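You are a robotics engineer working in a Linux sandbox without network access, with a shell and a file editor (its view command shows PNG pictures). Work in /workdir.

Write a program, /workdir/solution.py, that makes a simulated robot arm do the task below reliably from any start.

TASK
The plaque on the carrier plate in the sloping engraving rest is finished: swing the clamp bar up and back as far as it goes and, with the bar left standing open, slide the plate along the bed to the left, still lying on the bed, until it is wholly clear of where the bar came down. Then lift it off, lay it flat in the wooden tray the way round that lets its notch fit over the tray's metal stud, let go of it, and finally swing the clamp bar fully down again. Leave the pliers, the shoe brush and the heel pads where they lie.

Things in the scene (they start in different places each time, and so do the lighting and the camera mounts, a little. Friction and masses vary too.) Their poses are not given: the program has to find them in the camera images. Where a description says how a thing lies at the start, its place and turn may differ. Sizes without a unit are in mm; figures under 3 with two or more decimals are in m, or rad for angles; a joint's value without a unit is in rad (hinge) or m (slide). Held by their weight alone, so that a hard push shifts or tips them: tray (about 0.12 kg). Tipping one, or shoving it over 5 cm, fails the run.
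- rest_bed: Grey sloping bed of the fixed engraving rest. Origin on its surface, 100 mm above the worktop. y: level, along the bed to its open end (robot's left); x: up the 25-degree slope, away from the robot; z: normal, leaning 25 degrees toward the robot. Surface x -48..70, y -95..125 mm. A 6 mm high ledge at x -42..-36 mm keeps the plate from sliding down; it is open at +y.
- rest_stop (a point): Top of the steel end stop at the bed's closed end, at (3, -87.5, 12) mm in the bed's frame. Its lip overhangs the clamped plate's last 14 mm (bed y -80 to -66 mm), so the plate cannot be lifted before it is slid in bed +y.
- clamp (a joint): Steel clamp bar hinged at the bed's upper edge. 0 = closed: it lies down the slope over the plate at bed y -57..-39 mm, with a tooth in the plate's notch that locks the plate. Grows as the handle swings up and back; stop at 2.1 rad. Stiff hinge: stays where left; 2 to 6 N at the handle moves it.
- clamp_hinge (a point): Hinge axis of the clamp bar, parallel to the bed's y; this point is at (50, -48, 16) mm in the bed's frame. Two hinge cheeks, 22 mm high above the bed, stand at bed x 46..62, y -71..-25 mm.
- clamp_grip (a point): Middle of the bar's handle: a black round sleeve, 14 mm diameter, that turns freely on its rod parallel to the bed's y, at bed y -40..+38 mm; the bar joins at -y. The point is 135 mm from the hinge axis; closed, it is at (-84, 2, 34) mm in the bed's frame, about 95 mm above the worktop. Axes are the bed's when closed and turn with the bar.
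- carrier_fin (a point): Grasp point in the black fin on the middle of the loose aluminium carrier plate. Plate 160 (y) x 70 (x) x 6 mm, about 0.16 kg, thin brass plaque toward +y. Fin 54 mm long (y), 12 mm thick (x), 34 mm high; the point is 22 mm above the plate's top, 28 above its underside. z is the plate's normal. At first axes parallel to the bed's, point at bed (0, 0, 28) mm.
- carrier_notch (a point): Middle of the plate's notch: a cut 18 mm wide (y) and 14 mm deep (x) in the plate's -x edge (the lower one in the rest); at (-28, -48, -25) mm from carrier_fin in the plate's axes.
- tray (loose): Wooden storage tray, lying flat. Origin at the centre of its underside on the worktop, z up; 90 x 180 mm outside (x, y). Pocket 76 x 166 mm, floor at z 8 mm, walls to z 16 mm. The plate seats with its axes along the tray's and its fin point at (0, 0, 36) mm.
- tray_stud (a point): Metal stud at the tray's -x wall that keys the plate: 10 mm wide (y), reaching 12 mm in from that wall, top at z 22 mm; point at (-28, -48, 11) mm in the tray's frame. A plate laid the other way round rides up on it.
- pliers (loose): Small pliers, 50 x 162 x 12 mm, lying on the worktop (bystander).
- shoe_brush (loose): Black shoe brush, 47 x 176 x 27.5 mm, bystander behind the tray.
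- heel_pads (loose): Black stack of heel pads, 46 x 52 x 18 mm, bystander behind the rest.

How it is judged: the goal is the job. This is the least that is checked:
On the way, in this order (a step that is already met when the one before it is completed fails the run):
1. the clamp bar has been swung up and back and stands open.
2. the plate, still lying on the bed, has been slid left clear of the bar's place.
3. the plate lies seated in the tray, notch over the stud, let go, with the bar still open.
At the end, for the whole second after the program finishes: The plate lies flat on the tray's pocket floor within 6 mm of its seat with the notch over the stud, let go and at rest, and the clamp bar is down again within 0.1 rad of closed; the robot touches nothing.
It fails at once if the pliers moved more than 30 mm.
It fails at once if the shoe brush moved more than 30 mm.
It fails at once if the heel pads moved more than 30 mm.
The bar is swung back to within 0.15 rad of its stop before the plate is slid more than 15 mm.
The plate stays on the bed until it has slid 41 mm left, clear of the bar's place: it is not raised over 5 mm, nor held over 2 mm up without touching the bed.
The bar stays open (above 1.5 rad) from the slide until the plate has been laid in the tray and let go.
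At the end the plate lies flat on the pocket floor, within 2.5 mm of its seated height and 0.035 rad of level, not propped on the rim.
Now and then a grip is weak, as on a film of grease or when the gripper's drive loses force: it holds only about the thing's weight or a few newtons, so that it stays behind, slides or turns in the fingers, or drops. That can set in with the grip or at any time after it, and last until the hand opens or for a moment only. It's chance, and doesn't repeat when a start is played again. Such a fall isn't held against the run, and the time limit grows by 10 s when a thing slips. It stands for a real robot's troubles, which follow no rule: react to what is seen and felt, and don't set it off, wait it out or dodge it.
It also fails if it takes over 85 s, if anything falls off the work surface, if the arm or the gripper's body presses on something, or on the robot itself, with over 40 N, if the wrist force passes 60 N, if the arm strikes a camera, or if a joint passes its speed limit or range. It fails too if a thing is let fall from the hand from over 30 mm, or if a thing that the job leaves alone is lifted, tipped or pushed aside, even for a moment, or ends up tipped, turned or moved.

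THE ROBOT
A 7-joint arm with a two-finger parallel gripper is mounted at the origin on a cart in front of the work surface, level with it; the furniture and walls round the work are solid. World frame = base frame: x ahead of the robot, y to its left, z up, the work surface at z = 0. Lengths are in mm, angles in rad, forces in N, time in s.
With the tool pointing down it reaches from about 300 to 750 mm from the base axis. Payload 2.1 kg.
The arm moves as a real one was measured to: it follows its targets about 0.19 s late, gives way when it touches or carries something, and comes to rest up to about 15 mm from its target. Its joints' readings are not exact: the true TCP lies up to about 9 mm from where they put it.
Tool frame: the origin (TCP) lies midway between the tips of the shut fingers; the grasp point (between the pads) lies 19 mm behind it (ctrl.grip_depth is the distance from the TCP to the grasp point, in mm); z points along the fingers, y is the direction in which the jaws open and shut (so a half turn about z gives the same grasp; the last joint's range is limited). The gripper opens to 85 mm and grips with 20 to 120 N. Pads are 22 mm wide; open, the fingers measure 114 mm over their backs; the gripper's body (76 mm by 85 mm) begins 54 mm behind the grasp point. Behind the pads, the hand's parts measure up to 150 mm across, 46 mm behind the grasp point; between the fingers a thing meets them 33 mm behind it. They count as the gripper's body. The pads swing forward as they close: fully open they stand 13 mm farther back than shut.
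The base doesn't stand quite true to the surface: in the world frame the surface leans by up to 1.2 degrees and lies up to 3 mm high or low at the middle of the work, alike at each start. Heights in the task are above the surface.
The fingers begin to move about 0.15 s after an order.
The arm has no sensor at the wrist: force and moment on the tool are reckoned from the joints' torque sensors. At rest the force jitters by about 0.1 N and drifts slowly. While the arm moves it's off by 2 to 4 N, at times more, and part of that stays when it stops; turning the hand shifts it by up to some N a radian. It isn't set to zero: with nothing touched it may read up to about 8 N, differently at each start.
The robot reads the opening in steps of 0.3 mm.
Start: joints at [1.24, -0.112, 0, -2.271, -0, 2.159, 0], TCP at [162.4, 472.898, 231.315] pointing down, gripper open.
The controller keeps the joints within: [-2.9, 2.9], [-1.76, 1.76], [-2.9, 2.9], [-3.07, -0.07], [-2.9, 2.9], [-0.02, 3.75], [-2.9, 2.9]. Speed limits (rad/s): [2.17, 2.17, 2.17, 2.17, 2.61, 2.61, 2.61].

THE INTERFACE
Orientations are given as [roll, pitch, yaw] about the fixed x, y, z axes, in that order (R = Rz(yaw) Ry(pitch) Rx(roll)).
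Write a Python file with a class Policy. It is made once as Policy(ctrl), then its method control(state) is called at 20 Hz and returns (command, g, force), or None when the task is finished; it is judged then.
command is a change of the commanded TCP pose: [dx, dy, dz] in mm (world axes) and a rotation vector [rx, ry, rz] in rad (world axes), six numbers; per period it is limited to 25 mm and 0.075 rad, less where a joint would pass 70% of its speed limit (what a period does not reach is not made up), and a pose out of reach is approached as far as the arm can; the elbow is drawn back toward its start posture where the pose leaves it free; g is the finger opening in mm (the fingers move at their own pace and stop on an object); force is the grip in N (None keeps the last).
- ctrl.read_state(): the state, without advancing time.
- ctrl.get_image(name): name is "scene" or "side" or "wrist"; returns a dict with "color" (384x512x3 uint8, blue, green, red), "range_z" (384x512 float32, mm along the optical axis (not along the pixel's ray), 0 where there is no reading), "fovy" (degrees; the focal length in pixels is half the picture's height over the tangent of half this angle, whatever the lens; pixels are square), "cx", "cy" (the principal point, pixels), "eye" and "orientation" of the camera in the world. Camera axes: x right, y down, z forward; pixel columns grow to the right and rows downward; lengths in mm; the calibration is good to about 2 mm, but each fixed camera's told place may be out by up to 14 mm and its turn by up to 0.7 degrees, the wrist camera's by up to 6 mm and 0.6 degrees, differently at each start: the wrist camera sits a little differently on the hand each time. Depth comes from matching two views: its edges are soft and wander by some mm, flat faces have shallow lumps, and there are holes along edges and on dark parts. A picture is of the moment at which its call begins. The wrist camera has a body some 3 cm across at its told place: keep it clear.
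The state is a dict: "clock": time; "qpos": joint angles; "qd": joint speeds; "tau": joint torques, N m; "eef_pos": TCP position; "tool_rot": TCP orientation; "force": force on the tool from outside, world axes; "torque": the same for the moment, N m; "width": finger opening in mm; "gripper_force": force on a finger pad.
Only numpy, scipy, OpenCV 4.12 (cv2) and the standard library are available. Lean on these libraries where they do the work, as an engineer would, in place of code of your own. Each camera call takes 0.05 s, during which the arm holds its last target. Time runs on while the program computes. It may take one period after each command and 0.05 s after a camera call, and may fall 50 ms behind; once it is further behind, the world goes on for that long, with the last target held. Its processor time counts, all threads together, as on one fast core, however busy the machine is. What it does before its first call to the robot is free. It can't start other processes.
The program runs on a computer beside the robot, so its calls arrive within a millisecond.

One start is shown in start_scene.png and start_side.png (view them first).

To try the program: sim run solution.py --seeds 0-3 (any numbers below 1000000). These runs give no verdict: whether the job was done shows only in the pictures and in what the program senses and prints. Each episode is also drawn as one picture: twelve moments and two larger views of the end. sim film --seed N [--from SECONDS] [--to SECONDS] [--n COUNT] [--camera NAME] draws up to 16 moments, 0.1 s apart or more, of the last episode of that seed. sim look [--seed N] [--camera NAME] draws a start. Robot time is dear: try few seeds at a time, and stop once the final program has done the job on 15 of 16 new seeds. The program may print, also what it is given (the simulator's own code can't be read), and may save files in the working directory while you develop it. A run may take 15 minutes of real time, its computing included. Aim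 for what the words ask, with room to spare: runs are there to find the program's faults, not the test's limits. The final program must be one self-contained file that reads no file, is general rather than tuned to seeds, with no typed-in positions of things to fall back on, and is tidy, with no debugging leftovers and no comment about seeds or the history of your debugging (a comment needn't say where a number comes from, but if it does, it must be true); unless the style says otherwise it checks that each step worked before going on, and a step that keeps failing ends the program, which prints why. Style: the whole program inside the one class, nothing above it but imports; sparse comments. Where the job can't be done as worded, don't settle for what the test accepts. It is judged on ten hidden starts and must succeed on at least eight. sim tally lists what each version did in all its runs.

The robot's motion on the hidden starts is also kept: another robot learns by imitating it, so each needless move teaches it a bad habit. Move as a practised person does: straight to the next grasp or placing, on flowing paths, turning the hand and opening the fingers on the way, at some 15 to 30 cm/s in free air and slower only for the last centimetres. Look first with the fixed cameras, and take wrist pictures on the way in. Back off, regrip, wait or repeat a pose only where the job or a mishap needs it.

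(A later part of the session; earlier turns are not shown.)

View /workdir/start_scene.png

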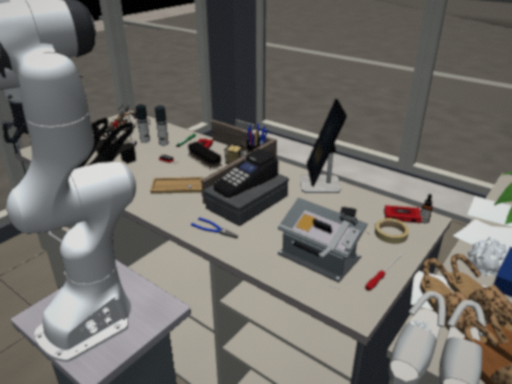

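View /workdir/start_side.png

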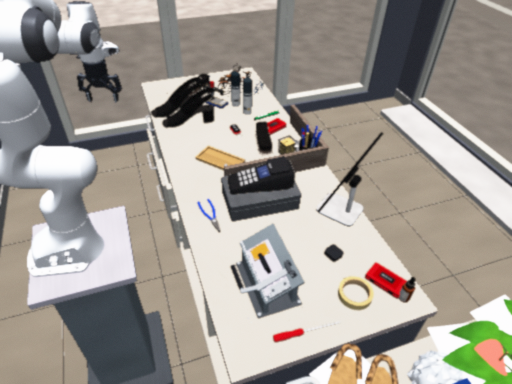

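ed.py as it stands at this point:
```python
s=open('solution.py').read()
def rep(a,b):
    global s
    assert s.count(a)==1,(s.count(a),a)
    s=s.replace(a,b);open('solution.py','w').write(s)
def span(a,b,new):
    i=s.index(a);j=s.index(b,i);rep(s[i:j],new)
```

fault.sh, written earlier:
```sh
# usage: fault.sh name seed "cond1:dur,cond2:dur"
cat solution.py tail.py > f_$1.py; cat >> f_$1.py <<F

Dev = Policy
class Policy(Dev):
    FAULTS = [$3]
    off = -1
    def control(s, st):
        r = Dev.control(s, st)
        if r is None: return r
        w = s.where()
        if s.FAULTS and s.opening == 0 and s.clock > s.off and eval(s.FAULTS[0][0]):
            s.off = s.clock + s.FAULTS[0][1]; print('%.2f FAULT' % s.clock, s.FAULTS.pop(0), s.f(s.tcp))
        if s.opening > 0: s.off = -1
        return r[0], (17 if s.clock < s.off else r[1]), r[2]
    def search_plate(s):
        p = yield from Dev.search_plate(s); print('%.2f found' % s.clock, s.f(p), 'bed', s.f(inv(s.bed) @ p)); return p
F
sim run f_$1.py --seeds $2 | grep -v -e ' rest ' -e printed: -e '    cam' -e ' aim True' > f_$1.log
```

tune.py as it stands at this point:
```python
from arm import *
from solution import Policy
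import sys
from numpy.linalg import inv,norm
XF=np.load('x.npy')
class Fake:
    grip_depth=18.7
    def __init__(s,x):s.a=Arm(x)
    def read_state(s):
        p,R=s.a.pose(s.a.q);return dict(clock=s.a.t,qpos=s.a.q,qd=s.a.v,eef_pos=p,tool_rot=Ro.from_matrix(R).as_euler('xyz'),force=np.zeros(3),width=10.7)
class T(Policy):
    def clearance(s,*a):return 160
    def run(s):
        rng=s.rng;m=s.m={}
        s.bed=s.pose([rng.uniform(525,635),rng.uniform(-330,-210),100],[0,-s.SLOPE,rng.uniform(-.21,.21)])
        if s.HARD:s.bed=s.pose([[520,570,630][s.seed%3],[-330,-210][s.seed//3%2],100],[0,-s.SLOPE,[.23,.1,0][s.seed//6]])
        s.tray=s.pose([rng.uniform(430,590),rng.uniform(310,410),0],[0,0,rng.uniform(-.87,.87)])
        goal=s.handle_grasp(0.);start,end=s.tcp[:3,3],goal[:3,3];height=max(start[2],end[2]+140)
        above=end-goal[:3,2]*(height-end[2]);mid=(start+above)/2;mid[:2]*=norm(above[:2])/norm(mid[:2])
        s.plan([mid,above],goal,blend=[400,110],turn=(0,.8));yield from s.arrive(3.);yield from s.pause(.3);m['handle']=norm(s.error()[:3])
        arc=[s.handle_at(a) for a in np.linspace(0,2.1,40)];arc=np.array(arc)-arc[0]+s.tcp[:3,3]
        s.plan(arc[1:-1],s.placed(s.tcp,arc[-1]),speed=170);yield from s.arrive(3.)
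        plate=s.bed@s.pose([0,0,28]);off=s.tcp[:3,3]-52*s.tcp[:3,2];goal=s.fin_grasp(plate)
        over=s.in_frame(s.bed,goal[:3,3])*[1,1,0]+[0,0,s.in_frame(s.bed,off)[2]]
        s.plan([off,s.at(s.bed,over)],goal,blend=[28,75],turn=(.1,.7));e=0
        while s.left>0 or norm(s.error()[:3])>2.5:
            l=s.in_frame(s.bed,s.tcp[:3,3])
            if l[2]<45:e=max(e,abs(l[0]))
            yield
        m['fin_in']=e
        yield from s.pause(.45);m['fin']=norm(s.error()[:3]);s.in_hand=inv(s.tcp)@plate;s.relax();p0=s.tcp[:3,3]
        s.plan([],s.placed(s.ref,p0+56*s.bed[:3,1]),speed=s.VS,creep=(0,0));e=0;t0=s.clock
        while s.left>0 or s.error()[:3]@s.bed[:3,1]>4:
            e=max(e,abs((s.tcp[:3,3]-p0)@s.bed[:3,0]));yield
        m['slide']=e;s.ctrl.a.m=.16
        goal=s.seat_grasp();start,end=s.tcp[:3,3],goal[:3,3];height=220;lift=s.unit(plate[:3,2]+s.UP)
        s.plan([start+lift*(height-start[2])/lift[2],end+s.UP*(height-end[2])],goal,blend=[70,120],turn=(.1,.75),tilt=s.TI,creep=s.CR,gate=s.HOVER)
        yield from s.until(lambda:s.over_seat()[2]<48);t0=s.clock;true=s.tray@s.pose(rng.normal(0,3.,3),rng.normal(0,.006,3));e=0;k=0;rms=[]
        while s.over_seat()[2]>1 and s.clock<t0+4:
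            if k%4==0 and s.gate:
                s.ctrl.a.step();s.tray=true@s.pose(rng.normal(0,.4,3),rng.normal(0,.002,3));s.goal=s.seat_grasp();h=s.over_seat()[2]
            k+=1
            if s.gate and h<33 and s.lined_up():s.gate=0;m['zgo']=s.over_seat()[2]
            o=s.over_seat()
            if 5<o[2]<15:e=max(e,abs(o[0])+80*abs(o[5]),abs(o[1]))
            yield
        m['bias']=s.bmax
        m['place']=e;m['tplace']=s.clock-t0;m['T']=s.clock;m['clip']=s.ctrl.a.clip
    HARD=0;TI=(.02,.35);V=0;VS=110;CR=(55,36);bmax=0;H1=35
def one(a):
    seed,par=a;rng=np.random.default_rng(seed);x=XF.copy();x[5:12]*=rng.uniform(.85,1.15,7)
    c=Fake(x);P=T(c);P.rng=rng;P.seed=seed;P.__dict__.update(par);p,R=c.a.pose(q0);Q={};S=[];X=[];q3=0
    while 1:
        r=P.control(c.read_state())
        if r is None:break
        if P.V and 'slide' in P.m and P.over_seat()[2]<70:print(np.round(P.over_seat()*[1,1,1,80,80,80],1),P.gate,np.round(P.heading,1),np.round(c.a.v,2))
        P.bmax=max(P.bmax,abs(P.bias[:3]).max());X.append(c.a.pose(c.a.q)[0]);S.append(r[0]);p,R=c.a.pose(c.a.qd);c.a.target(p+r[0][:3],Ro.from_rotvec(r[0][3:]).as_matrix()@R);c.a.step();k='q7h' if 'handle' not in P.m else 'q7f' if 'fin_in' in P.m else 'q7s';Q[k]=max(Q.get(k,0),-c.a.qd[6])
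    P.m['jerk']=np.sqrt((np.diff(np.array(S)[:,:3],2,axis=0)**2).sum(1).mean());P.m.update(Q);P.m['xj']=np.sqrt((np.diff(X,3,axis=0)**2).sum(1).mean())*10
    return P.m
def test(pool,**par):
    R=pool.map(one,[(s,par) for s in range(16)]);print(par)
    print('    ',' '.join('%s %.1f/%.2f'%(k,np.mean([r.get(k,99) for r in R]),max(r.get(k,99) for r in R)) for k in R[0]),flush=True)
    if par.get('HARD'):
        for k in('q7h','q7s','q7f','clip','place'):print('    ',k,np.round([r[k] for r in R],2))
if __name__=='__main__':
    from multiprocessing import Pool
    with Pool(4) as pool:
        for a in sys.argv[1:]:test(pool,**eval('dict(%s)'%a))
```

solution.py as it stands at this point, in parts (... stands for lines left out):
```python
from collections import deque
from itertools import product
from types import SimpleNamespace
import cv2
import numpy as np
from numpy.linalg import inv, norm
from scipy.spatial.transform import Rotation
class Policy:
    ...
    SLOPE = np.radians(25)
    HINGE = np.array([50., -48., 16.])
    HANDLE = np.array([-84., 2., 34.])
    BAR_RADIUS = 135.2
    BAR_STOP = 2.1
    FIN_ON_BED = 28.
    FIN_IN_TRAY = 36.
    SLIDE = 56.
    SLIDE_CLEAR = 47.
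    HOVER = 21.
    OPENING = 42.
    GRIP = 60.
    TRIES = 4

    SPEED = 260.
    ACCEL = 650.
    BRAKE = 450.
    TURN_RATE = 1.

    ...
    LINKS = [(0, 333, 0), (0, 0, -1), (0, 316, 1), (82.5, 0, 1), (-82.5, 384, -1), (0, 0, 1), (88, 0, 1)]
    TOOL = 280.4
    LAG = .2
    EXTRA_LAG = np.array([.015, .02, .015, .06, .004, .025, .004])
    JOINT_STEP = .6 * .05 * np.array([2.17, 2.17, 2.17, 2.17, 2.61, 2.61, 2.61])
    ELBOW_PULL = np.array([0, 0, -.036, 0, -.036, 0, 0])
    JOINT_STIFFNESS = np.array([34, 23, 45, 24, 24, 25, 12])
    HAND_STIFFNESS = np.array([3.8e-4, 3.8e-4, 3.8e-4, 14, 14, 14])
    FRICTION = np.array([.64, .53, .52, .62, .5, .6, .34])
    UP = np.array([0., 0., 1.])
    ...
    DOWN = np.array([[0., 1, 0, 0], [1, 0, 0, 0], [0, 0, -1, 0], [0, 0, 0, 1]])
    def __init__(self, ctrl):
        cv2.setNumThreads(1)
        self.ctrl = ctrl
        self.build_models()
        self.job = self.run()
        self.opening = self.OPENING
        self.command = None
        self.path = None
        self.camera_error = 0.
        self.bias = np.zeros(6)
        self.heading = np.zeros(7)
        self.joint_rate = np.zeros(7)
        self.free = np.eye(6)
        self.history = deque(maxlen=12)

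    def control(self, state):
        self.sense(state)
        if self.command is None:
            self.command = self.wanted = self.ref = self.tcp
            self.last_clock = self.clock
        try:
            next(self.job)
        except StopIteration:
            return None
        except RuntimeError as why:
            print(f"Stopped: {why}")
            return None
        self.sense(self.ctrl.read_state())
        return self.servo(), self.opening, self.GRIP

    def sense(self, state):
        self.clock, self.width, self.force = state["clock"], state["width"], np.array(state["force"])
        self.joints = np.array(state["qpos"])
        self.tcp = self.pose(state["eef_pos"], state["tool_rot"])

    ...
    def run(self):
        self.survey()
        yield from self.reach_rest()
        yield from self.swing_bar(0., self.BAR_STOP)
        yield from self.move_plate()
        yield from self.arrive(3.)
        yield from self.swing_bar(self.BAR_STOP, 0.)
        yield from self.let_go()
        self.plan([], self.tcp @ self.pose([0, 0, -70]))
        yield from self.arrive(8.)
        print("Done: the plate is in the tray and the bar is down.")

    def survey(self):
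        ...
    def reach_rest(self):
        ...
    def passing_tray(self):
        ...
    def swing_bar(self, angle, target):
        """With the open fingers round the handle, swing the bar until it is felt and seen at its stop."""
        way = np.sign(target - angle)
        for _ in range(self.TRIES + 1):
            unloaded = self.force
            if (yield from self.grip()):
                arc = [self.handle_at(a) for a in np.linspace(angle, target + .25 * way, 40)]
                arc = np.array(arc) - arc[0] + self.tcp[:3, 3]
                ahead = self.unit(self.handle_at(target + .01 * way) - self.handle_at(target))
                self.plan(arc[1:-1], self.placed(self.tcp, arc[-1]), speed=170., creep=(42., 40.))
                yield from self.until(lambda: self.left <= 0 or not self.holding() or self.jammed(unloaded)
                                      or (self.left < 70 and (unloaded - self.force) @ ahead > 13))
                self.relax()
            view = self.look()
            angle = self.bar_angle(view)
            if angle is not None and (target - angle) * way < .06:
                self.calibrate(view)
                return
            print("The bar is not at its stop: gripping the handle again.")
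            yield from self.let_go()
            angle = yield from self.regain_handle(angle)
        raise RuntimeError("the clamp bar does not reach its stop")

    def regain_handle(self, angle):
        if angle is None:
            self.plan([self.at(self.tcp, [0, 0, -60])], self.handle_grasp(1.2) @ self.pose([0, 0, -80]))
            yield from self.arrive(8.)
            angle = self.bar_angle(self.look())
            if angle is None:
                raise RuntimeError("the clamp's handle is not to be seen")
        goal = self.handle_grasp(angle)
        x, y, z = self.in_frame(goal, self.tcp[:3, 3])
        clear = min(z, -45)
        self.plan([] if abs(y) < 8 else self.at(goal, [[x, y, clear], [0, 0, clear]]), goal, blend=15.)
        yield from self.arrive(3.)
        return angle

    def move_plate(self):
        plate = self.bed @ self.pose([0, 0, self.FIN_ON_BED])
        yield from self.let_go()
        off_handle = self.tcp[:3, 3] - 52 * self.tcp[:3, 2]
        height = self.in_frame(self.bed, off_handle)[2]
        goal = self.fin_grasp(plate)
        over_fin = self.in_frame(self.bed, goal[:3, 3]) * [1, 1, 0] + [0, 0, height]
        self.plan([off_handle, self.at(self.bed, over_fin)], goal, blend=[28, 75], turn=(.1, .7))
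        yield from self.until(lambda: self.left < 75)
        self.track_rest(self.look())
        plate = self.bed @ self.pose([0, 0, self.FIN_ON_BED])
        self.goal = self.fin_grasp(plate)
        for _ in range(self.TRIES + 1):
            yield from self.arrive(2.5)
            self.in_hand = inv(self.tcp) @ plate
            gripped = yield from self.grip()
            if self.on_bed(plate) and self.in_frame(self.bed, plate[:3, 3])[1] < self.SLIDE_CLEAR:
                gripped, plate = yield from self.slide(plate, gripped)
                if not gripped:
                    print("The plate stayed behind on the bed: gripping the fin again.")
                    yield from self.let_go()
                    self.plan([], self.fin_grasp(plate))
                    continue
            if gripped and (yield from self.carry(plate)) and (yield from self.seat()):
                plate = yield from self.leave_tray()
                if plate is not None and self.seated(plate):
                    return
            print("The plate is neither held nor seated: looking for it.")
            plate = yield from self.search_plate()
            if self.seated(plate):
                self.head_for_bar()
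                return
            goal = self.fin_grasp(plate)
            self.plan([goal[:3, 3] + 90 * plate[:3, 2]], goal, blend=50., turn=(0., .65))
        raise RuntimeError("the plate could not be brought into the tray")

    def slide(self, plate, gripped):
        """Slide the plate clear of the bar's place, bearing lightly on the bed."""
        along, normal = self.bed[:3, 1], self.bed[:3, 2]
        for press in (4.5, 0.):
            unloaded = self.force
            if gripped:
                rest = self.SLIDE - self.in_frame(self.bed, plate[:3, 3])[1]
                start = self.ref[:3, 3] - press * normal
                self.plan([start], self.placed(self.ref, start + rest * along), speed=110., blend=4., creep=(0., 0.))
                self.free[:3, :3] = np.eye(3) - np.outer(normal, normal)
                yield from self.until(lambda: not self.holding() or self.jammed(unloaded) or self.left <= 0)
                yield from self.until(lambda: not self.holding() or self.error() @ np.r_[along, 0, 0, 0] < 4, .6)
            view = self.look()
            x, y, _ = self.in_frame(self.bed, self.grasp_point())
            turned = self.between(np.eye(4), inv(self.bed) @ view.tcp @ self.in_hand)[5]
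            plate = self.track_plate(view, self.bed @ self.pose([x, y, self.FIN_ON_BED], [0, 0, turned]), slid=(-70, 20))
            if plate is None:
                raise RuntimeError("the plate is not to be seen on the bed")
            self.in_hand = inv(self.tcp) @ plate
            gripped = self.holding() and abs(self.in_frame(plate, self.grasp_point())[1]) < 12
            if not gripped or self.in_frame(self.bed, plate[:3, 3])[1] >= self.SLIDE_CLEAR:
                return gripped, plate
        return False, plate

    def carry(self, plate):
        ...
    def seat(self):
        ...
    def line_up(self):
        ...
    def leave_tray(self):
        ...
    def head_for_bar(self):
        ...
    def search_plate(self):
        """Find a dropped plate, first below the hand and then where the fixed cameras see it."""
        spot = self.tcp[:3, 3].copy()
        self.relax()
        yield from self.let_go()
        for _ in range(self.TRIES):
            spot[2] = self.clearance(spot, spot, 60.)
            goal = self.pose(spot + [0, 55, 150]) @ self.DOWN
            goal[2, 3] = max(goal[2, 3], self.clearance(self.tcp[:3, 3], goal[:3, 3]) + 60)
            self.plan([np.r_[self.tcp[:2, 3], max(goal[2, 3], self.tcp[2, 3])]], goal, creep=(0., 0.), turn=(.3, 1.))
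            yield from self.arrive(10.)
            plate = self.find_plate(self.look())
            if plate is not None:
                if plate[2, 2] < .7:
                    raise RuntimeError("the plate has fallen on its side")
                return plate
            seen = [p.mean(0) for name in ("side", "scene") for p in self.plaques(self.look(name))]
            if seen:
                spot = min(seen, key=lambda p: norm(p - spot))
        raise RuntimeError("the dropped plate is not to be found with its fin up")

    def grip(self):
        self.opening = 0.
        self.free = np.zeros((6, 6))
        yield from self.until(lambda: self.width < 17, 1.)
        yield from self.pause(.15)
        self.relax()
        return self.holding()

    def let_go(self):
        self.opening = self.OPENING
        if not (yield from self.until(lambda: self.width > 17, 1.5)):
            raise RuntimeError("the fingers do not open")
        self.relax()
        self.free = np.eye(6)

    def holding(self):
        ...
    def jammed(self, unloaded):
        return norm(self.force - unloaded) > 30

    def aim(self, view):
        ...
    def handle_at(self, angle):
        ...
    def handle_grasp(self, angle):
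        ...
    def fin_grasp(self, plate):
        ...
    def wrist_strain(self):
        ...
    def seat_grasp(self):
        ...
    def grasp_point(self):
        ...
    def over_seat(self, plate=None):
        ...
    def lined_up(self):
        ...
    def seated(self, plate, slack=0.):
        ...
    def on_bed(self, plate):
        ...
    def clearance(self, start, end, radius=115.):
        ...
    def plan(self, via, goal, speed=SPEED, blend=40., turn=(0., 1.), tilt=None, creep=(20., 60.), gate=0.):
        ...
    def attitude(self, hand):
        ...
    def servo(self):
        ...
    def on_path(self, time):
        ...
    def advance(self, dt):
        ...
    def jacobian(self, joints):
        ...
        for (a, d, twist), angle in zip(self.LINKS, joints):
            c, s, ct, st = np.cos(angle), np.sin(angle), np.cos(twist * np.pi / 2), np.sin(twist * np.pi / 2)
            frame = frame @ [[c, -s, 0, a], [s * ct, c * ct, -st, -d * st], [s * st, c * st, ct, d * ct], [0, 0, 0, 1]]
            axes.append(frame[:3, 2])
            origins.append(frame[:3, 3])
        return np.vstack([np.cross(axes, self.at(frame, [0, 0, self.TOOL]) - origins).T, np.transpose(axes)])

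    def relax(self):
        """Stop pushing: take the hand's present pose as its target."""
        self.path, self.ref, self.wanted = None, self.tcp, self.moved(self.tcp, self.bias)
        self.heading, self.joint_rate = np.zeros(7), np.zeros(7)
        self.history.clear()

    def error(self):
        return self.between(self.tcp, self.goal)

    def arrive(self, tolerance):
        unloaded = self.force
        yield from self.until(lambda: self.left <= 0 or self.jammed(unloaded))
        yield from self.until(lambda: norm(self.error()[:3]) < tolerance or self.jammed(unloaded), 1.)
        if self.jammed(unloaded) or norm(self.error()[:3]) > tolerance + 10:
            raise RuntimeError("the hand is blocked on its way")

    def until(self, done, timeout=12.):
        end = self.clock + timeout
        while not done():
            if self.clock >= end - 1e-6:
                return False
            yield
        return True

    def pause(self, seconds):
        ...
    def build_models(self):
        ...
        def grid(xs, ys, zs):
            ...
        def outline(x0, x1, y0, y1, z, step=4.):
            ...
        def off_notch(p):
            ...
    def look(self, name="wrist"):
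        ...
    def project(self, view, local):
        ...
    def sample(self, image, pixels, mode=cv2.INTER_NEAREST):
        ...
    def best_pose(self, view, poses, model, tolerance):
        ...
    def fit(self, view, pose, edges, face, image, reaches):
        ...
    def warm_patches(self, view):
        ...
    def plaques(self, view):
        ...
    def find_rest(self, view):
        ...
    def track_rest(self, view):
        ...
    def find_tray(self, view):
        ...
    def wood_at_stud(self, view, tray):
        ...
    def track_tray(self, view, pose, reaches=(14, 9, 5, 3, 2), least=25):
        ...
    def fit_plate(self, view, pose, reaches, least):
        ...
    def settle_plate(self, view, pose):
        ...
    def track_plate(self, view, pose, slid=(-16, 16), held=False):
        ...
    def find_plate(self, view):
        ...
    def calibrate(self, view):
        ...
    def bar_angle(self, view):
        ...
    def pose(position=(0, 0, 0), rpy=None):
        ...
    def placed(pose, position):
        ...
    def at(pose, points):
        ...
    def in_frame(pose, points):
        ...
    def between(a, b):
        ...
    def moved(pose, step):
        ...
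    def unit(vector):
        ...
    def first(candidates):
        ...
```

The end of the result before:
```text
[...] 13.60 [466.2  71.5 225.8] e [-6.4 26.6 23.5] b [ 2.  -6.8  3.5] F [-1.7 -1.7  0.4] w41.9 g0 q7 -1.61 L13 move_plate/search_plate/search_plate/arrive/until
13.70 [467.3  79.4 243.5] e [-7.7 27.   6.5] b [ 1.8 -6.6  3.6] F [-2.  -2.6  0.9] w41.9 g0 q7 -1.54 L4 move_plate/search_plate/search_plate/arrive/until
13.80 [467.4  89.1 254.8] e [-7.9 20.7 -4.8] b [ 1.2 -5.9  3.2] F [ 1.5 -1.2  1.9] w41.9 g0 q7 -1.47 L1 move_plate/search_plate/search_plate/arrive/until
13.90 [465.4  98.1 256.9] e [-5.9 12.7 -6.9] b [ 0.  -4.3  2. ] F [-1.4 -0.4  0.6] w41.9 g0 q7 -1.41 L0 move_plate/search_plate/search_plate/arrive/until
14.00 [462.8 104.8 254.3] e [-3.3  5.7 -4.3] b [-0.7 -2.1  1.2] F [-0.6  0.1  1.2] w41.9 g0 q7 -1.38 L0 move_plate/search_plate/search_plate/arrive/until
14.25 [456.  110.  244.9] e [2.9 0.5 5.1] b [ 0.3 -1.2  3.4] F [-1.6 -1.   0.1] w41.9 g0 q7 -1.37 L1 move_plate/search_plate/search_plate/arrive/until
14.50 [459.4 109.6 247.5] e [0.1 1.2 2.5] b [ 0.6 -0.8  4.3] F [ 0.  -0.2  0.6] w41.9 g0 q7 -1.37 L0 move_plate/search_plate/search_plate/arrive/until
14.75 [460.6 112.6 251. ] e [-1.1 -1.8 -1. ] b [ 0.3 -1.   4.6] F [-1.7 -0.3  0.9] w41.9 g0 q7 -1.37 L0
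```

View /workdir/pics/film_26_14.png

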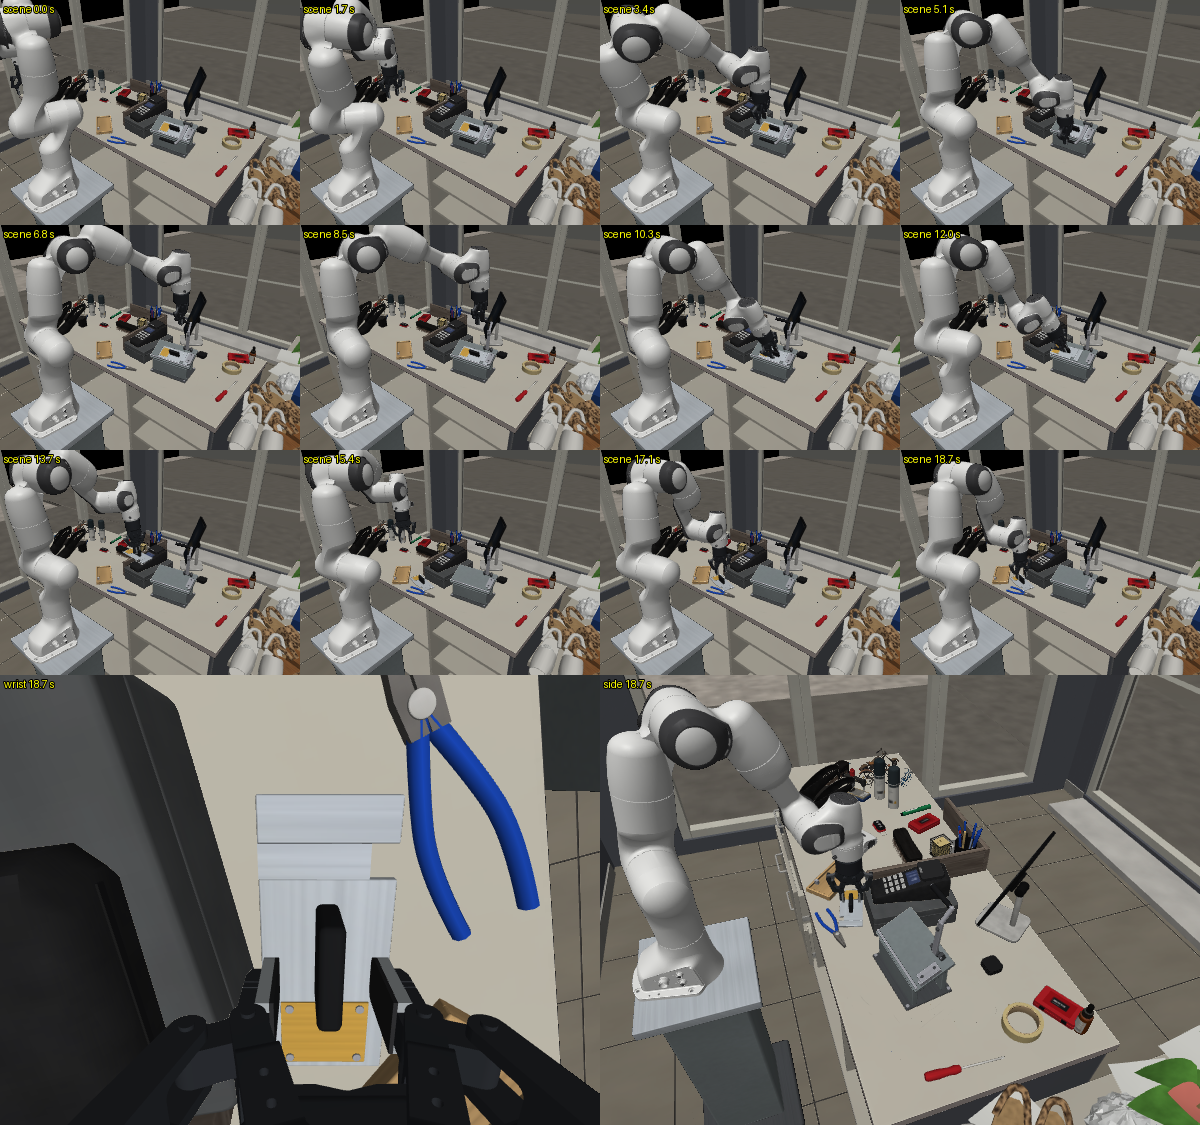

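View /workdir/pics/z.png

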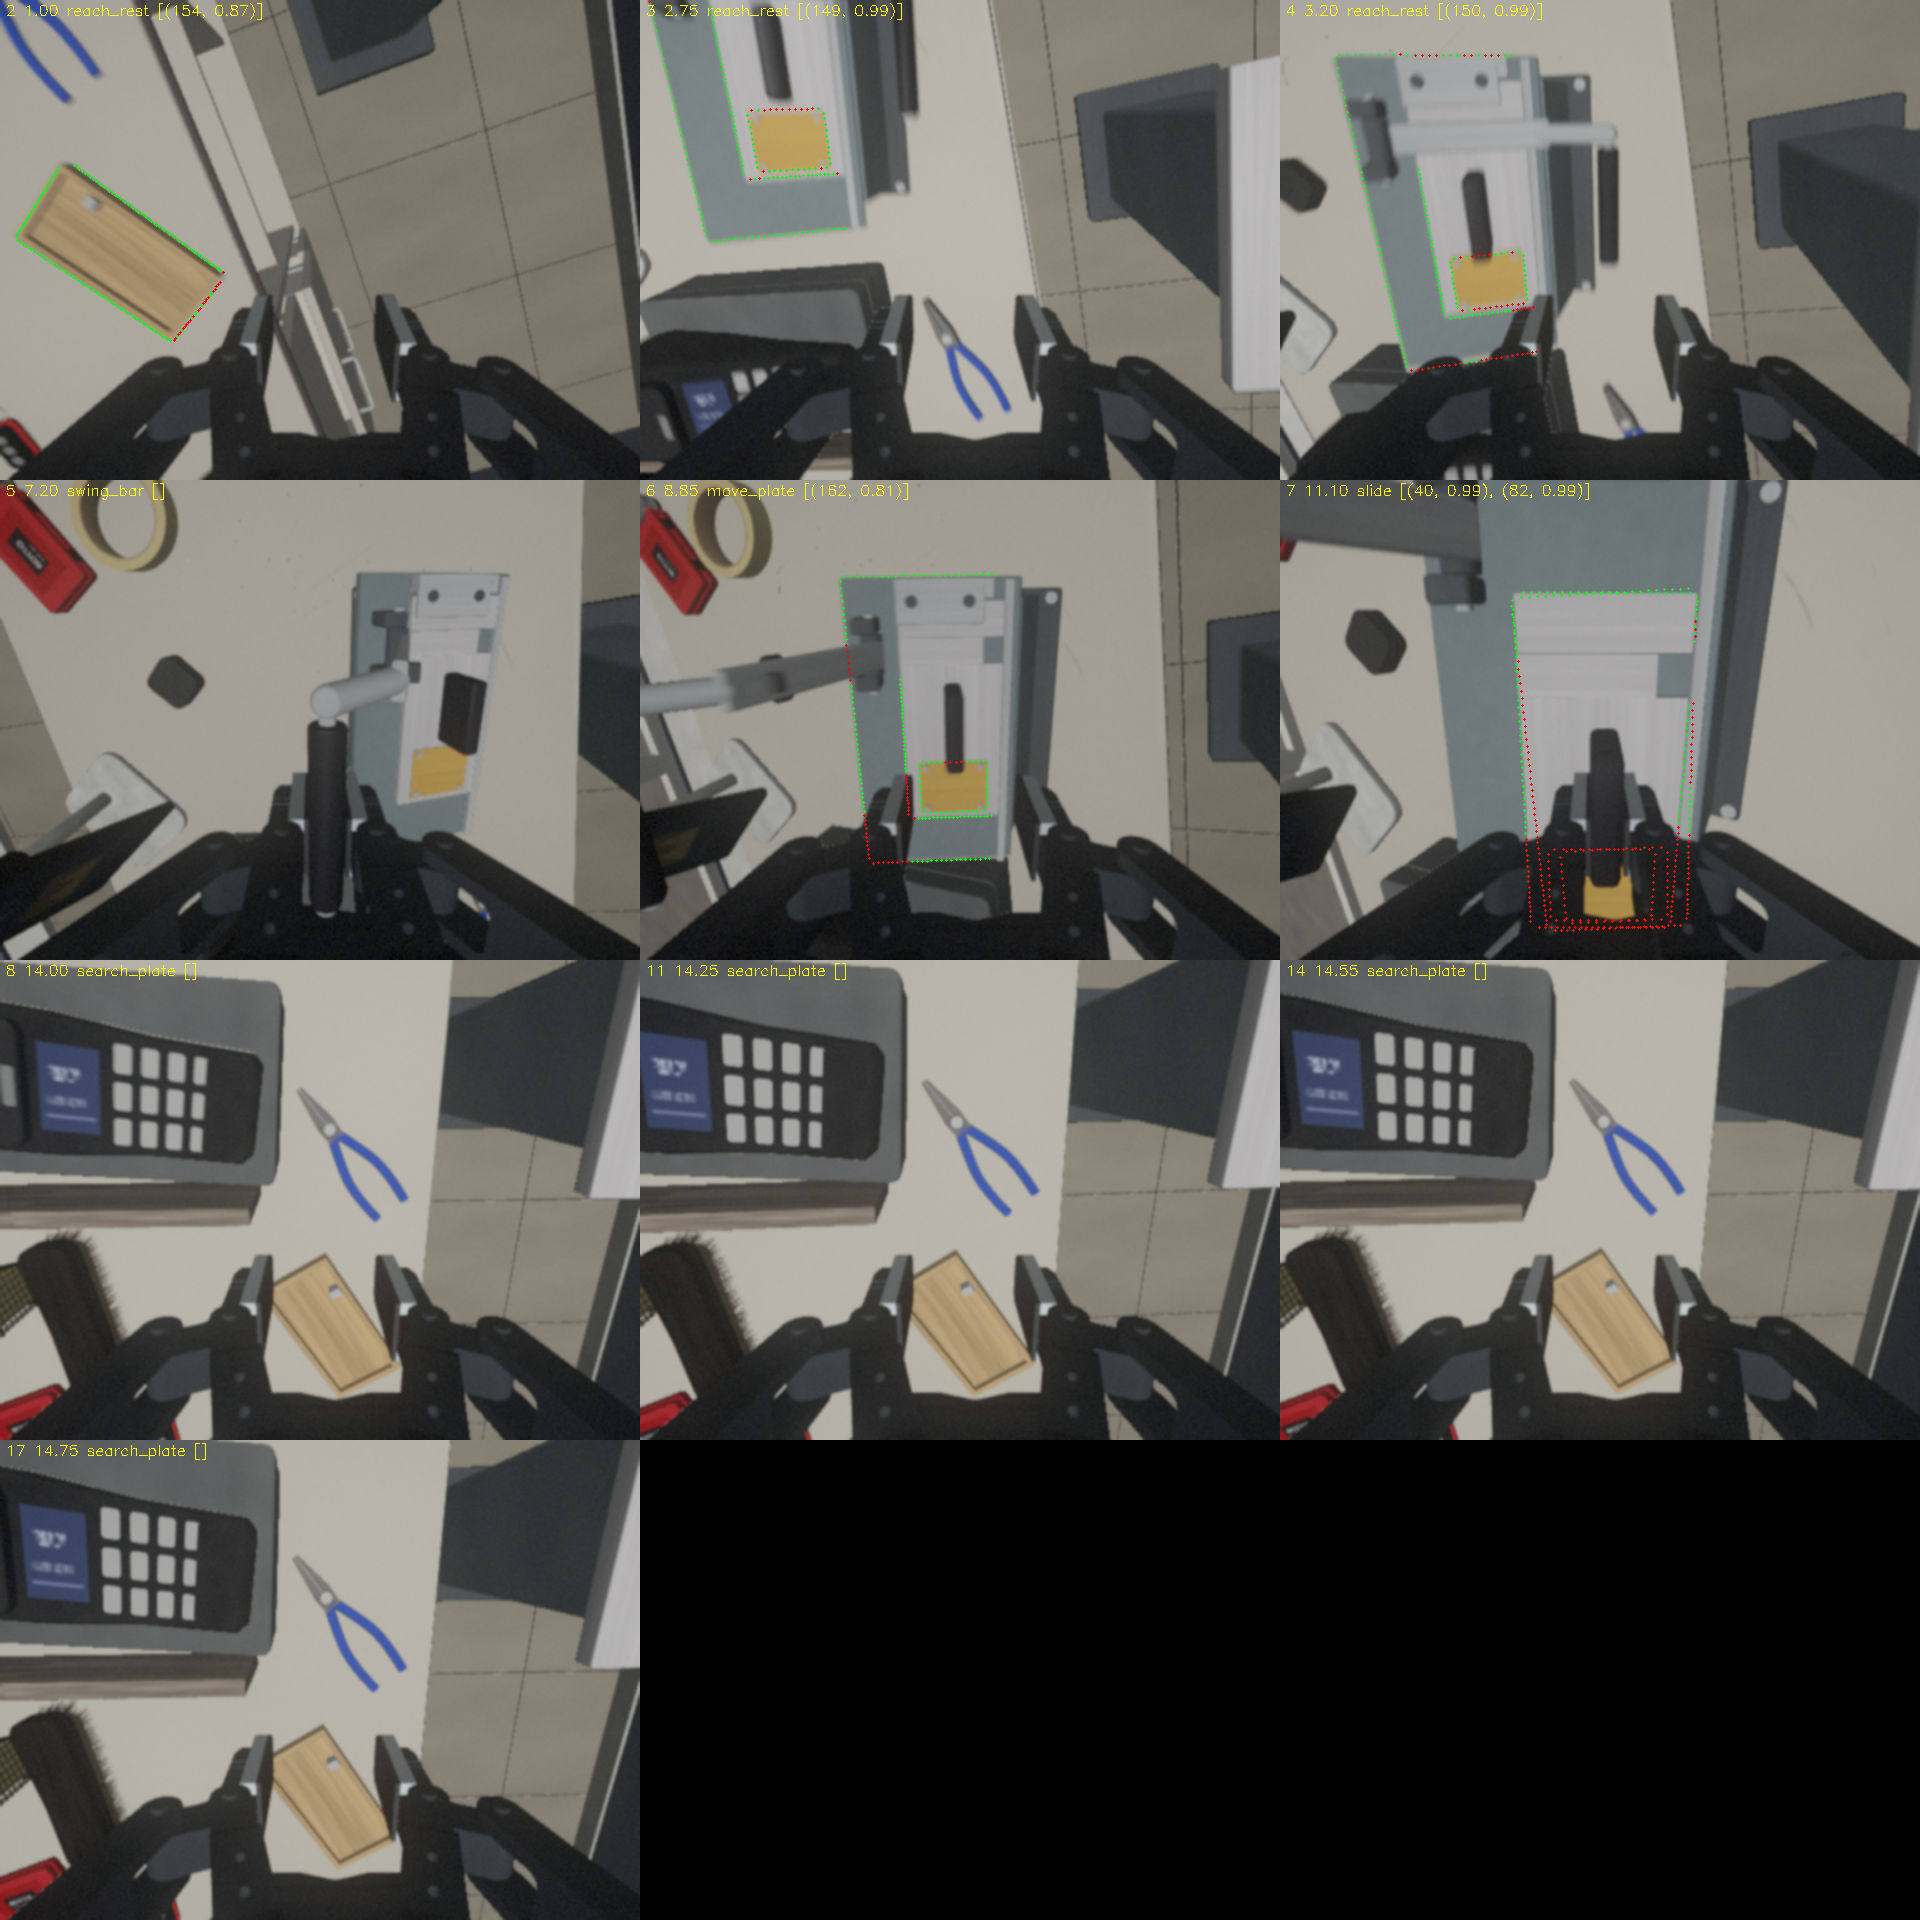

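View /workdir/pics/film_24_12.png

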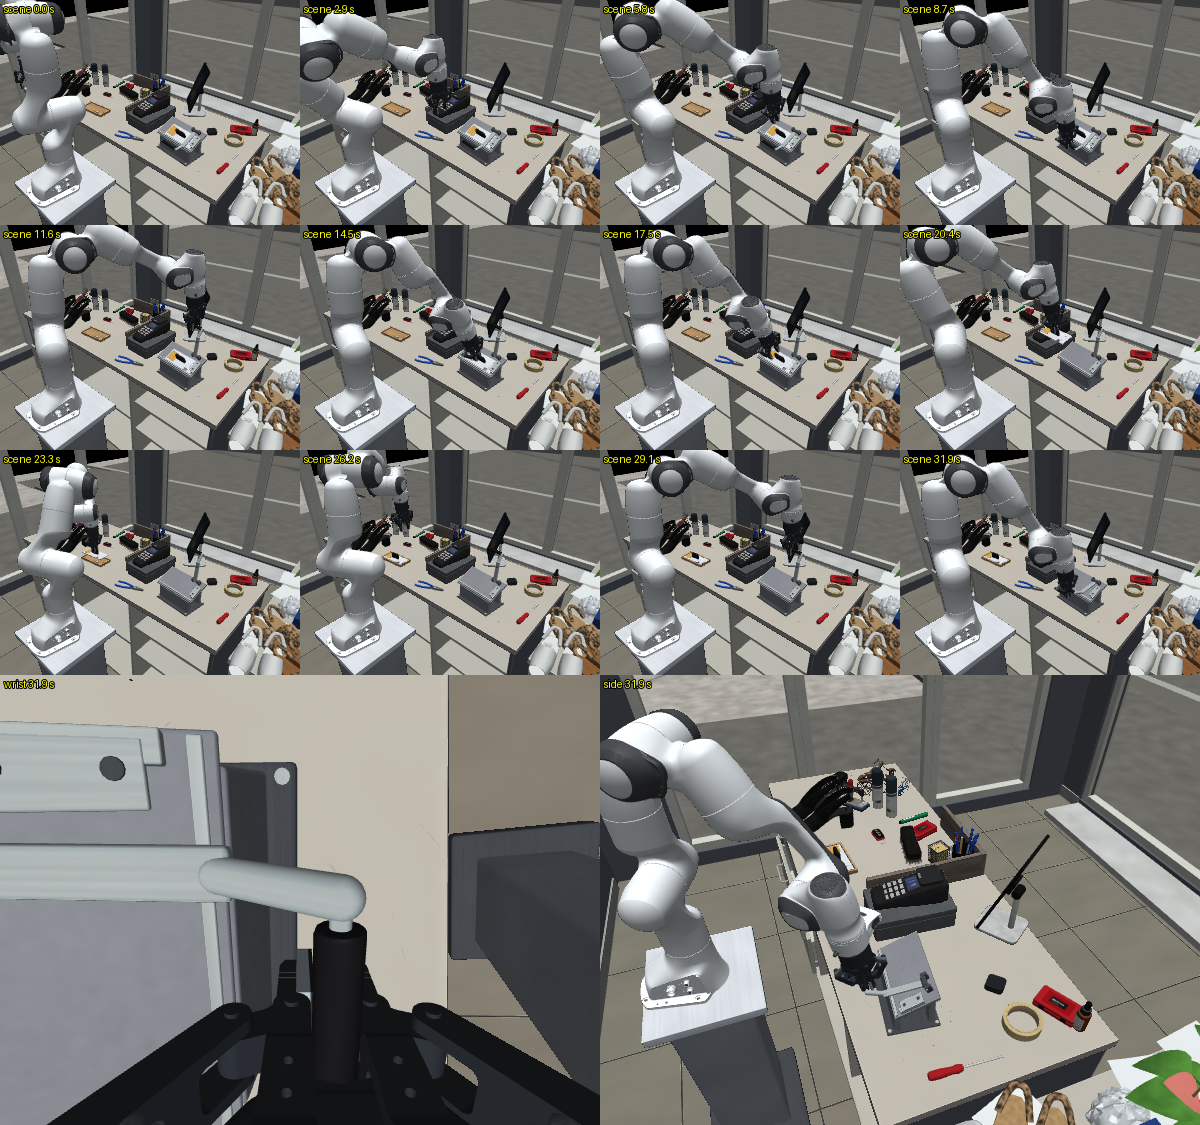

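```bash
cd /workdir; sim film --seed 15 --from 12.2 --to 14.5 --n 8 --camera side
```

```bash
cd /workdir; sim film --seed 12 --from 14.6 --to 17.0 --n 16 --camera wrist; ls -t pics | head -3
```

```text
picture: /workdir/pics/part_0_15.png
```

```text
picture: /workdir/pics/part_1_12.png
part_1_12.png
part_0_15.png
z.png
```

View /workdir/pics/part_0_15.png

View /workdir/pics/part_1_12.png

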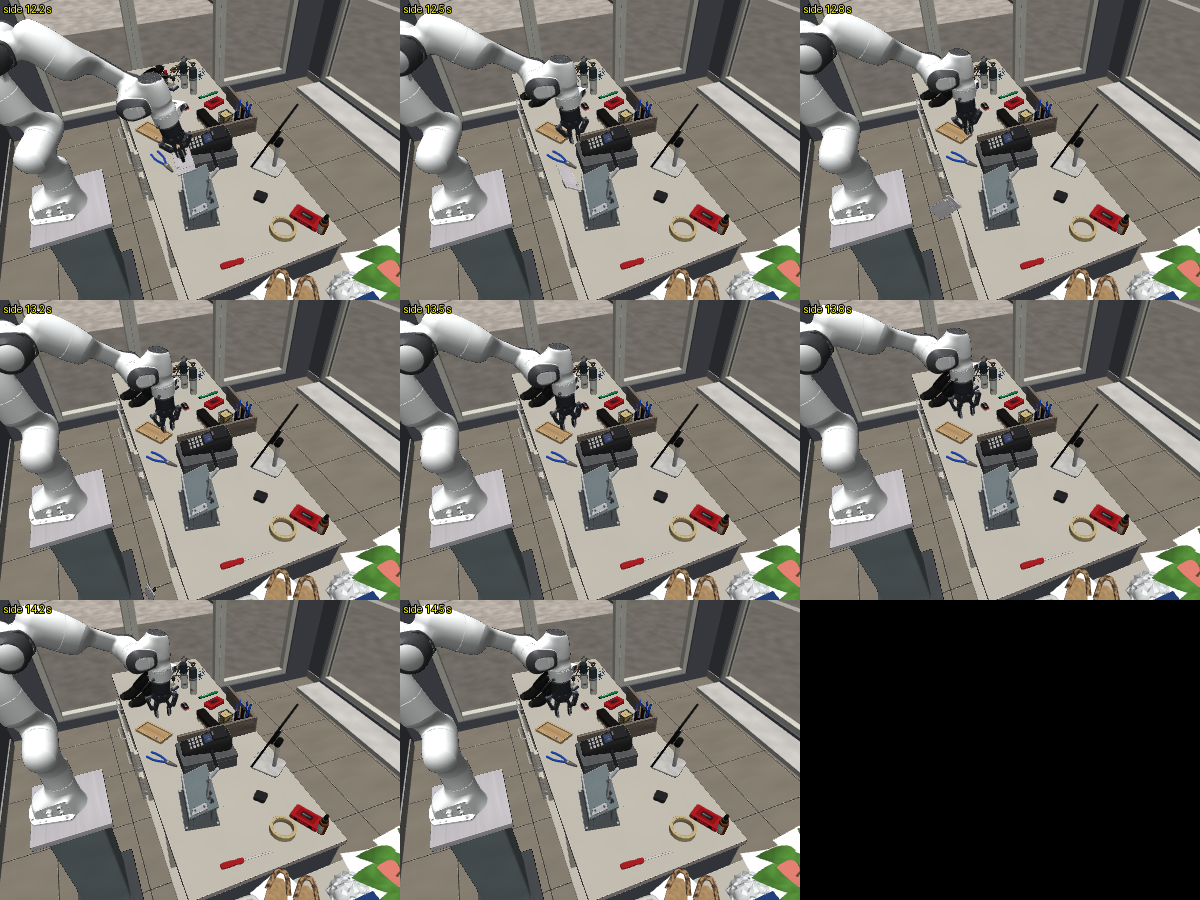

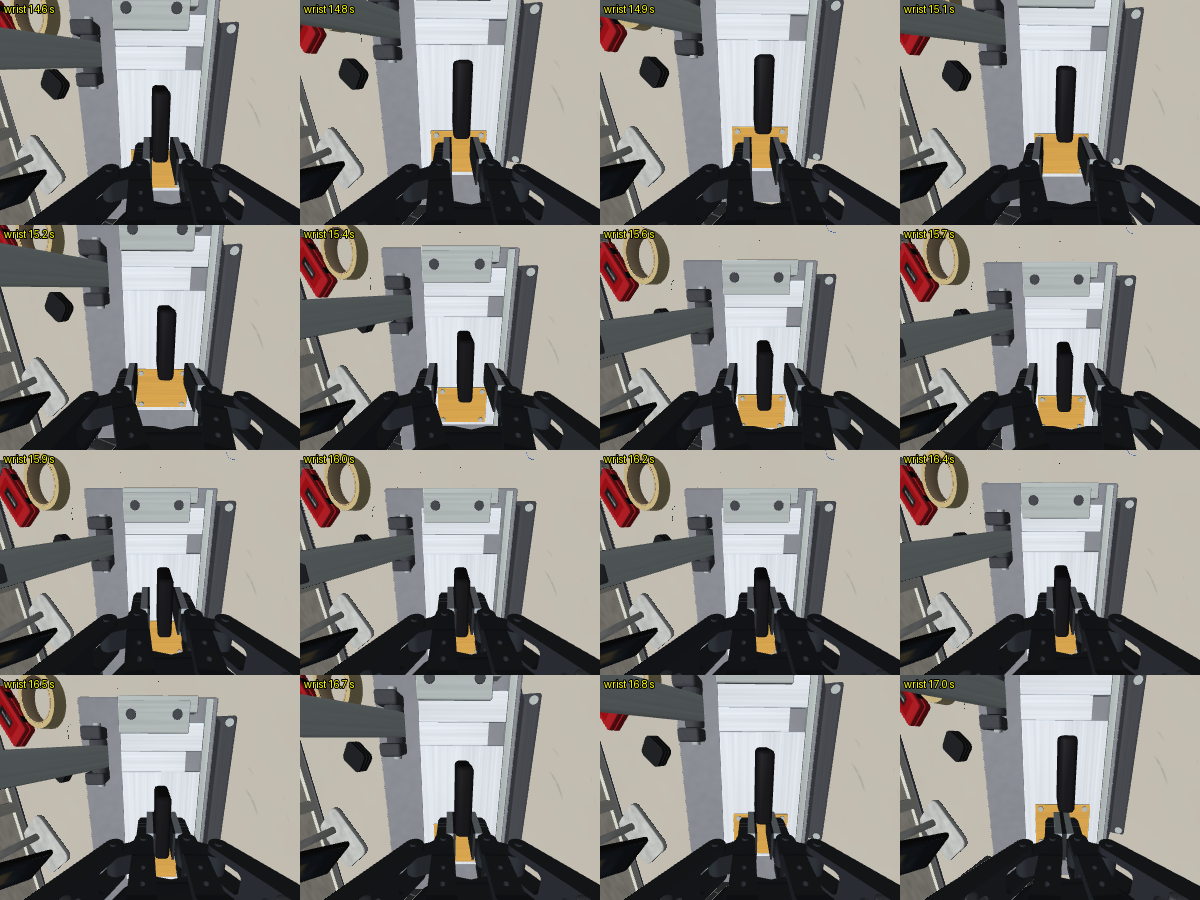

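```bash
cd /workdir; python3 - <<'E'
from ed import *
rep("    GRIP = 60.\n","    HANDLE_GRIP = 24.\n    FIN_GRIP = 60.\n")
rep("        self.opening = self.OPENING\n        self.command","        self.opening, self.squeeze = self.OPENING, self.HANDLE_GRIP\n        self.command")
rep("self.opening, self.GRIP","self.opening, self.squeeze")
rep("if (yield from self.grip()):","if (yield from self.grip(self.HANDLE_GRIP)):")
rep("gripped = yield from self.grip()","gripped = yield from self.grip(self.FIN_GRIP)")
rep("""    def grip(self):
        self.opening = 0.""","""    def grip(self, squeeze):
        self.opening, self.squeeze = 0., squeeze""")
rep("""        self.joints = np.array(state["qpos"])
""","""        self.joints, self.joint_speeds = np.array(state["qpos"]), np.array(state["qd"])
        self.pinch = state["gripper_force"]
""")
rep("""            gripped = self.holding() and abs(self.in_frame(plate, self.grasp_point())[1]) < 12
""","""            centred = abs(self.in_frame(plate, self.grasp_point())[1]) < 12
            gripped = self.holding() and centred and self.pinch > self.squeeze / 2
""")
rep("The plate stayed behind on the bed: gripping the fin again.","The grip on the fin did not hold during the slide: gripping again.")
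span("    def relax(self):","    def error(self)",'''    def relax(self):
        """Stop pushing: take the place where the hand comes to rest as its target."""
        self.path = None
        self.ref = self.moved(self.tcp, .1 * self.jacobian(self.joints) @ self.joint_speeds)
        self.wanted = self.moved(self.ref, self.bias)
        self.heading, self.joint_rate = np.zeros(7), np.zeros(7)
        self.history.clear()

''')
span("    def arrive(self","    def until(",'''    def arrive(self, tolerance, allowance=12.):
        unloaded = self.force
        yield from self.until(lambda: self.left <= 0 or self.jammed(unloaded))
        bias = self.bias.copy()
        yield from self.until(lambda: norm(self.error()[:3]) < tolerance or self.jammed(unloaded), .8)
        miss = norm(self.error()[:3])
        if miss >= tolerance:
            self.bias = bias
            self.relax()
            if miss > allowance:
                raise RuntimeError("the hand is blocked on its way")

''')
rep("norm(self.force - unloaded) > 30","norm(self.force - unloaded) > 24")
rep("yield from self.arrive(2.5)","yield from self.arrive(2.5, 18.)")
rep("self.arrive(10.)","self.arrive(10., 25.)")
rep("""        yield from self.arrive(8.)
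        print("Done""","""        yield from self.arrive(8., 25.)
        print("Done""")
rep("yield from self.arrive(8.)","yield from self.arrive(8., 25.)")
span("        spot = self.tcp[:3, 3].copy()","            yield from self.arrive(10.","""        spot = self.tcp[:3, 3]
        self.relax()
        self.opening, self.free = self.OPENING, np.eye(6)
        handle = self.handle_at(self.BAR_STOP)
        for _ in range(self.TRIES):
            here = self.ref[:3, 3]
            height = max(self.clearance(spot, spot, 60.) + 150, self.clearance(here, spot) + 60)
            if min(norm((spot - handle)[:2]), norm((here - handle)[:2])) < 200:
                height = max(height, handle[2] + 35)
            goal = self.pose([spot[0], spot[1] + 45, height]) @ self.DOWN
            self.plan([np.r_[here[:2], max(height, here[2])]], goal, creep=(0., 0.), turn=(.1, 1.))
""")
rep("""            if seen:
                spot = min(seen, key=lambda p: norm(p - spot))
""","""            spot = min(seen, key=lambda p: norm(p - spot), default=spot + 100 * self.unit(self.bed[:3, 3] - spot))
""")
rep("first below the hand and then where the fixed cameras see it.","below the hand, where the fixed cameras see it, or back toward the rest.")
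t=open('tune.py').read()
t=t.replace("[520,570,630]","[470,510,550]").replace("rng.uniform(525,635)","rng.uniform(470,630)").replace("rng.uniform(310,410)","rng.uniform(220,420)").replace("width=10.7","width=10.7,gripper_force=60")
open('tune.py','w').write(t)
E
python3 tune.py "" HARD=1
sh fault.sh a 12 "(\"w=='swing_bar/until' and s.left<110 and s.clock>15\",.8)" &
sh fault.sh c 16 "(\"'carry' in w and s.tcp[1,3]>-20\",.2)" &
sh fault.sh d 17 "(\"w=='swing_bar/until' and s.left<250\",.5),(\"'line_up' in w and s.over_seat()[2]<160\",.2),(\"w=='swing_bar/until' and s.left<200 and s.clock>20\",.5)" &
wait; cat f_[acd].log
```

```text
{}
     handle 2.4/3.36 fin_in 3.4/7.04 fin 1.3/2.03 slide 2.1/4.18 zgo 26.8/99.00 bias 28.2/296.77 place 1.0/2.16 tplace 1.7/4.00 T 16.8/28.25 clip 1.2/4.16 jerk 2.2/3.33 q7h 2.5/2.82 q7s 2.7/3.68 q7f 2.8/4.58 xj 7.1/8.69
{'HARD': 1}
     handle 2.2/3.04 fin_in 3.3/7.20 fin 1.3/2.43 slide 2.6/5.97 zgo 22.3/30.55 bias 10.7/16.34 place 1.2/2.55 tplace 1.6/1.80 T 16.6/18.60 clip 1.1/2.35 jerk 2.1/3.48 q7h 2.6/2.86 q7s 2.8/3.74 q7f 2.7/4.06 xj 7.0/8.29
     q7h [2.86 2.8  2.74 2.52 2.56 2.6  2.7  2.67 2.67 2.36 2.47 2.53 2.61 2.62 2.62 2.25]
     q7s [3.74 3.22 2.72 2.7  2.49 2.69 2.74 2.61 2.72 2.33 2.77 2.78 2.54 2.74 2.75 2.7 ]
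     q7f [4.06 3.08 2.62 3.13 1.62 2.66 2.97 2.54 2.68 1.88 2.71 2.75 2.68 2.72 2.71 2.68]
     clip [1.05 0.94 0.8  1.27 1.92 0.78 2.35 0.83 0.76 1.53 0.8  0.77 1.37 0.77 0.78 0.84]
     place [1.31 0.79 1.36 2.55 0.94 1.59 0.54 0.8  1.75 0.75 0.94 1.37 0.83 0.49 2.09 0.69]
seed 12: stopped at 23.85 s: the arm or the gripper's body pressed on something with over 40 N (gripper body on sleeve_c0) (23.85 s)
  peaks (forces smoothed over 0.04 s; joint_speed as a share of its limit): {'wrist_N': 15.88, 'joint_speed': 0.44}
    TAG 7629
    7.40 bar 2.113
    11.25 slid True bed [484.1, -274.5, 112.4, -1.8, -26.4, -6.0] [3.1, 55.8, 28.1, 0.6, -0.1, 0.3]
    13.90 aim False hand [1.4, -0.3, -14.8, -0.1, 2.4, 0.1] tray [484.9, 385.0, 10.3, -0.4, -1.2, 4.2] off [  -9.8 -119.3  182.8] [-0.6 -1.6 -0. ]
    16.50 seated True [0.7, -0.3, 36.6, 0.3, 0.1, -0.4]
    17.30 seated True [1.3, 0.3, 36.5, 0.7, 0.0, -0.5]
    22.80 FAULT ("w=='swing_bar/until' and s.left<110 and s.clock>15", 0.8) [406.3, -256.0, 187.8, 168.0, 1.1, 83.4]
seed 12 drawn, picture: /workdir/pics/film_28_12.png
1 run
seed 16: ran (19.25 s)
  peaks (forces smoothed over 0.04 s; joint_speed as a share of its limit): {'wrist_N': 16.14, 'joint_speed': 0.45}
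    TAG 8e1b
    7.80 bar 2.095
    11.70 slid True bed [583.1, -294.6, 112.6, -1.7, -25.6, -2.0] [3.1, 55.9, 28.1, 0.4, -0.3, -0.0]
    13.20 FAULT ("'carry' in w and s.tcp[1,3]>-20", 0.2) [555.4, -12.1, 219.9, 178.3, 0.9, 95.0]
    The plate is neither held nor seated: looking for it.
    Stopped: the dropped plate is not to be found with its fin up
    weak [5.15] 53 q7 -2.54 bias [3. 4. 5.]
seed 16 drawn, picture: /workdir/pics/film_29_16.png
1 run
seed 17: ran (35.6 s)
  peaks (forces smoothed over 0.04 s; joint_speed as a share of its limit): {'wrist_N': 17.53, 'joint_speed': 0.56}
    TAG 0d57
    5.65 FAULT ("w=='swing_bar/until' and s.left<250", 0.5) [362.5, -340.2, 105.8, 175.0, 0.9, 87.8]
    6.40 bar 0.372
    The bar is not at its stop: gripping the handle again.
    11.30 bar 2.099
    15.65 slid True bed [453.3, -343.3, 113.3, -1.6, -25.3, -1.7] [0.8, 55.2, 27.2, 0.6, -0.3, 0.2]
    18.35 aim False hand [-0.9, 0.3, -15.2, -0.1, 17.9, 0.7] tray [507.9, 279.1, 8.0, -0.4, -0.7, 9.9] off [ -31.5 -109.4  185.6] [-0.6 -1.5 -0.7]
    18.75 FAULT ("'line_up' in w and s.over_seat()[2]<160", 0.2) [499.1, 254.3, 180.4, 178.7, 18.1, 100.4]
    The plate is neither held nor seated: looking for it.
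    21.15 found [497.3, 281.8, 55.0, -2.7, -0.8, 10.4] bed [-1.9, 627.6, -46.1, 4.6, 23.5, 13.9]
    21.15 seated False [-9.3, 4.1, 47.1, -2.3, -0.1, 0.4]
    25.80 seated True [-1.5, 1.5, 36.1, 0.1, -0.0, 0.1]
    26.55 seated True [0.2, 1.6, 36.6, 0.5, 0.0, -0.1]
    31.40 FAULT ("w=='swing_bar/until' and s.left<200 and s.clock>20", 0.5) [447.4, -331.7, 255.8, 173.5, 0.1, 87.8]
    33.15 bar -0.023
    Done: the plate is in the tray and the bar is down.
    weak [5.15] 106 q7 -2.52 bias [13.  5. 15.]
seed 17 drawn, picture: /workdir/pics/film_30_17.png
1 run
```

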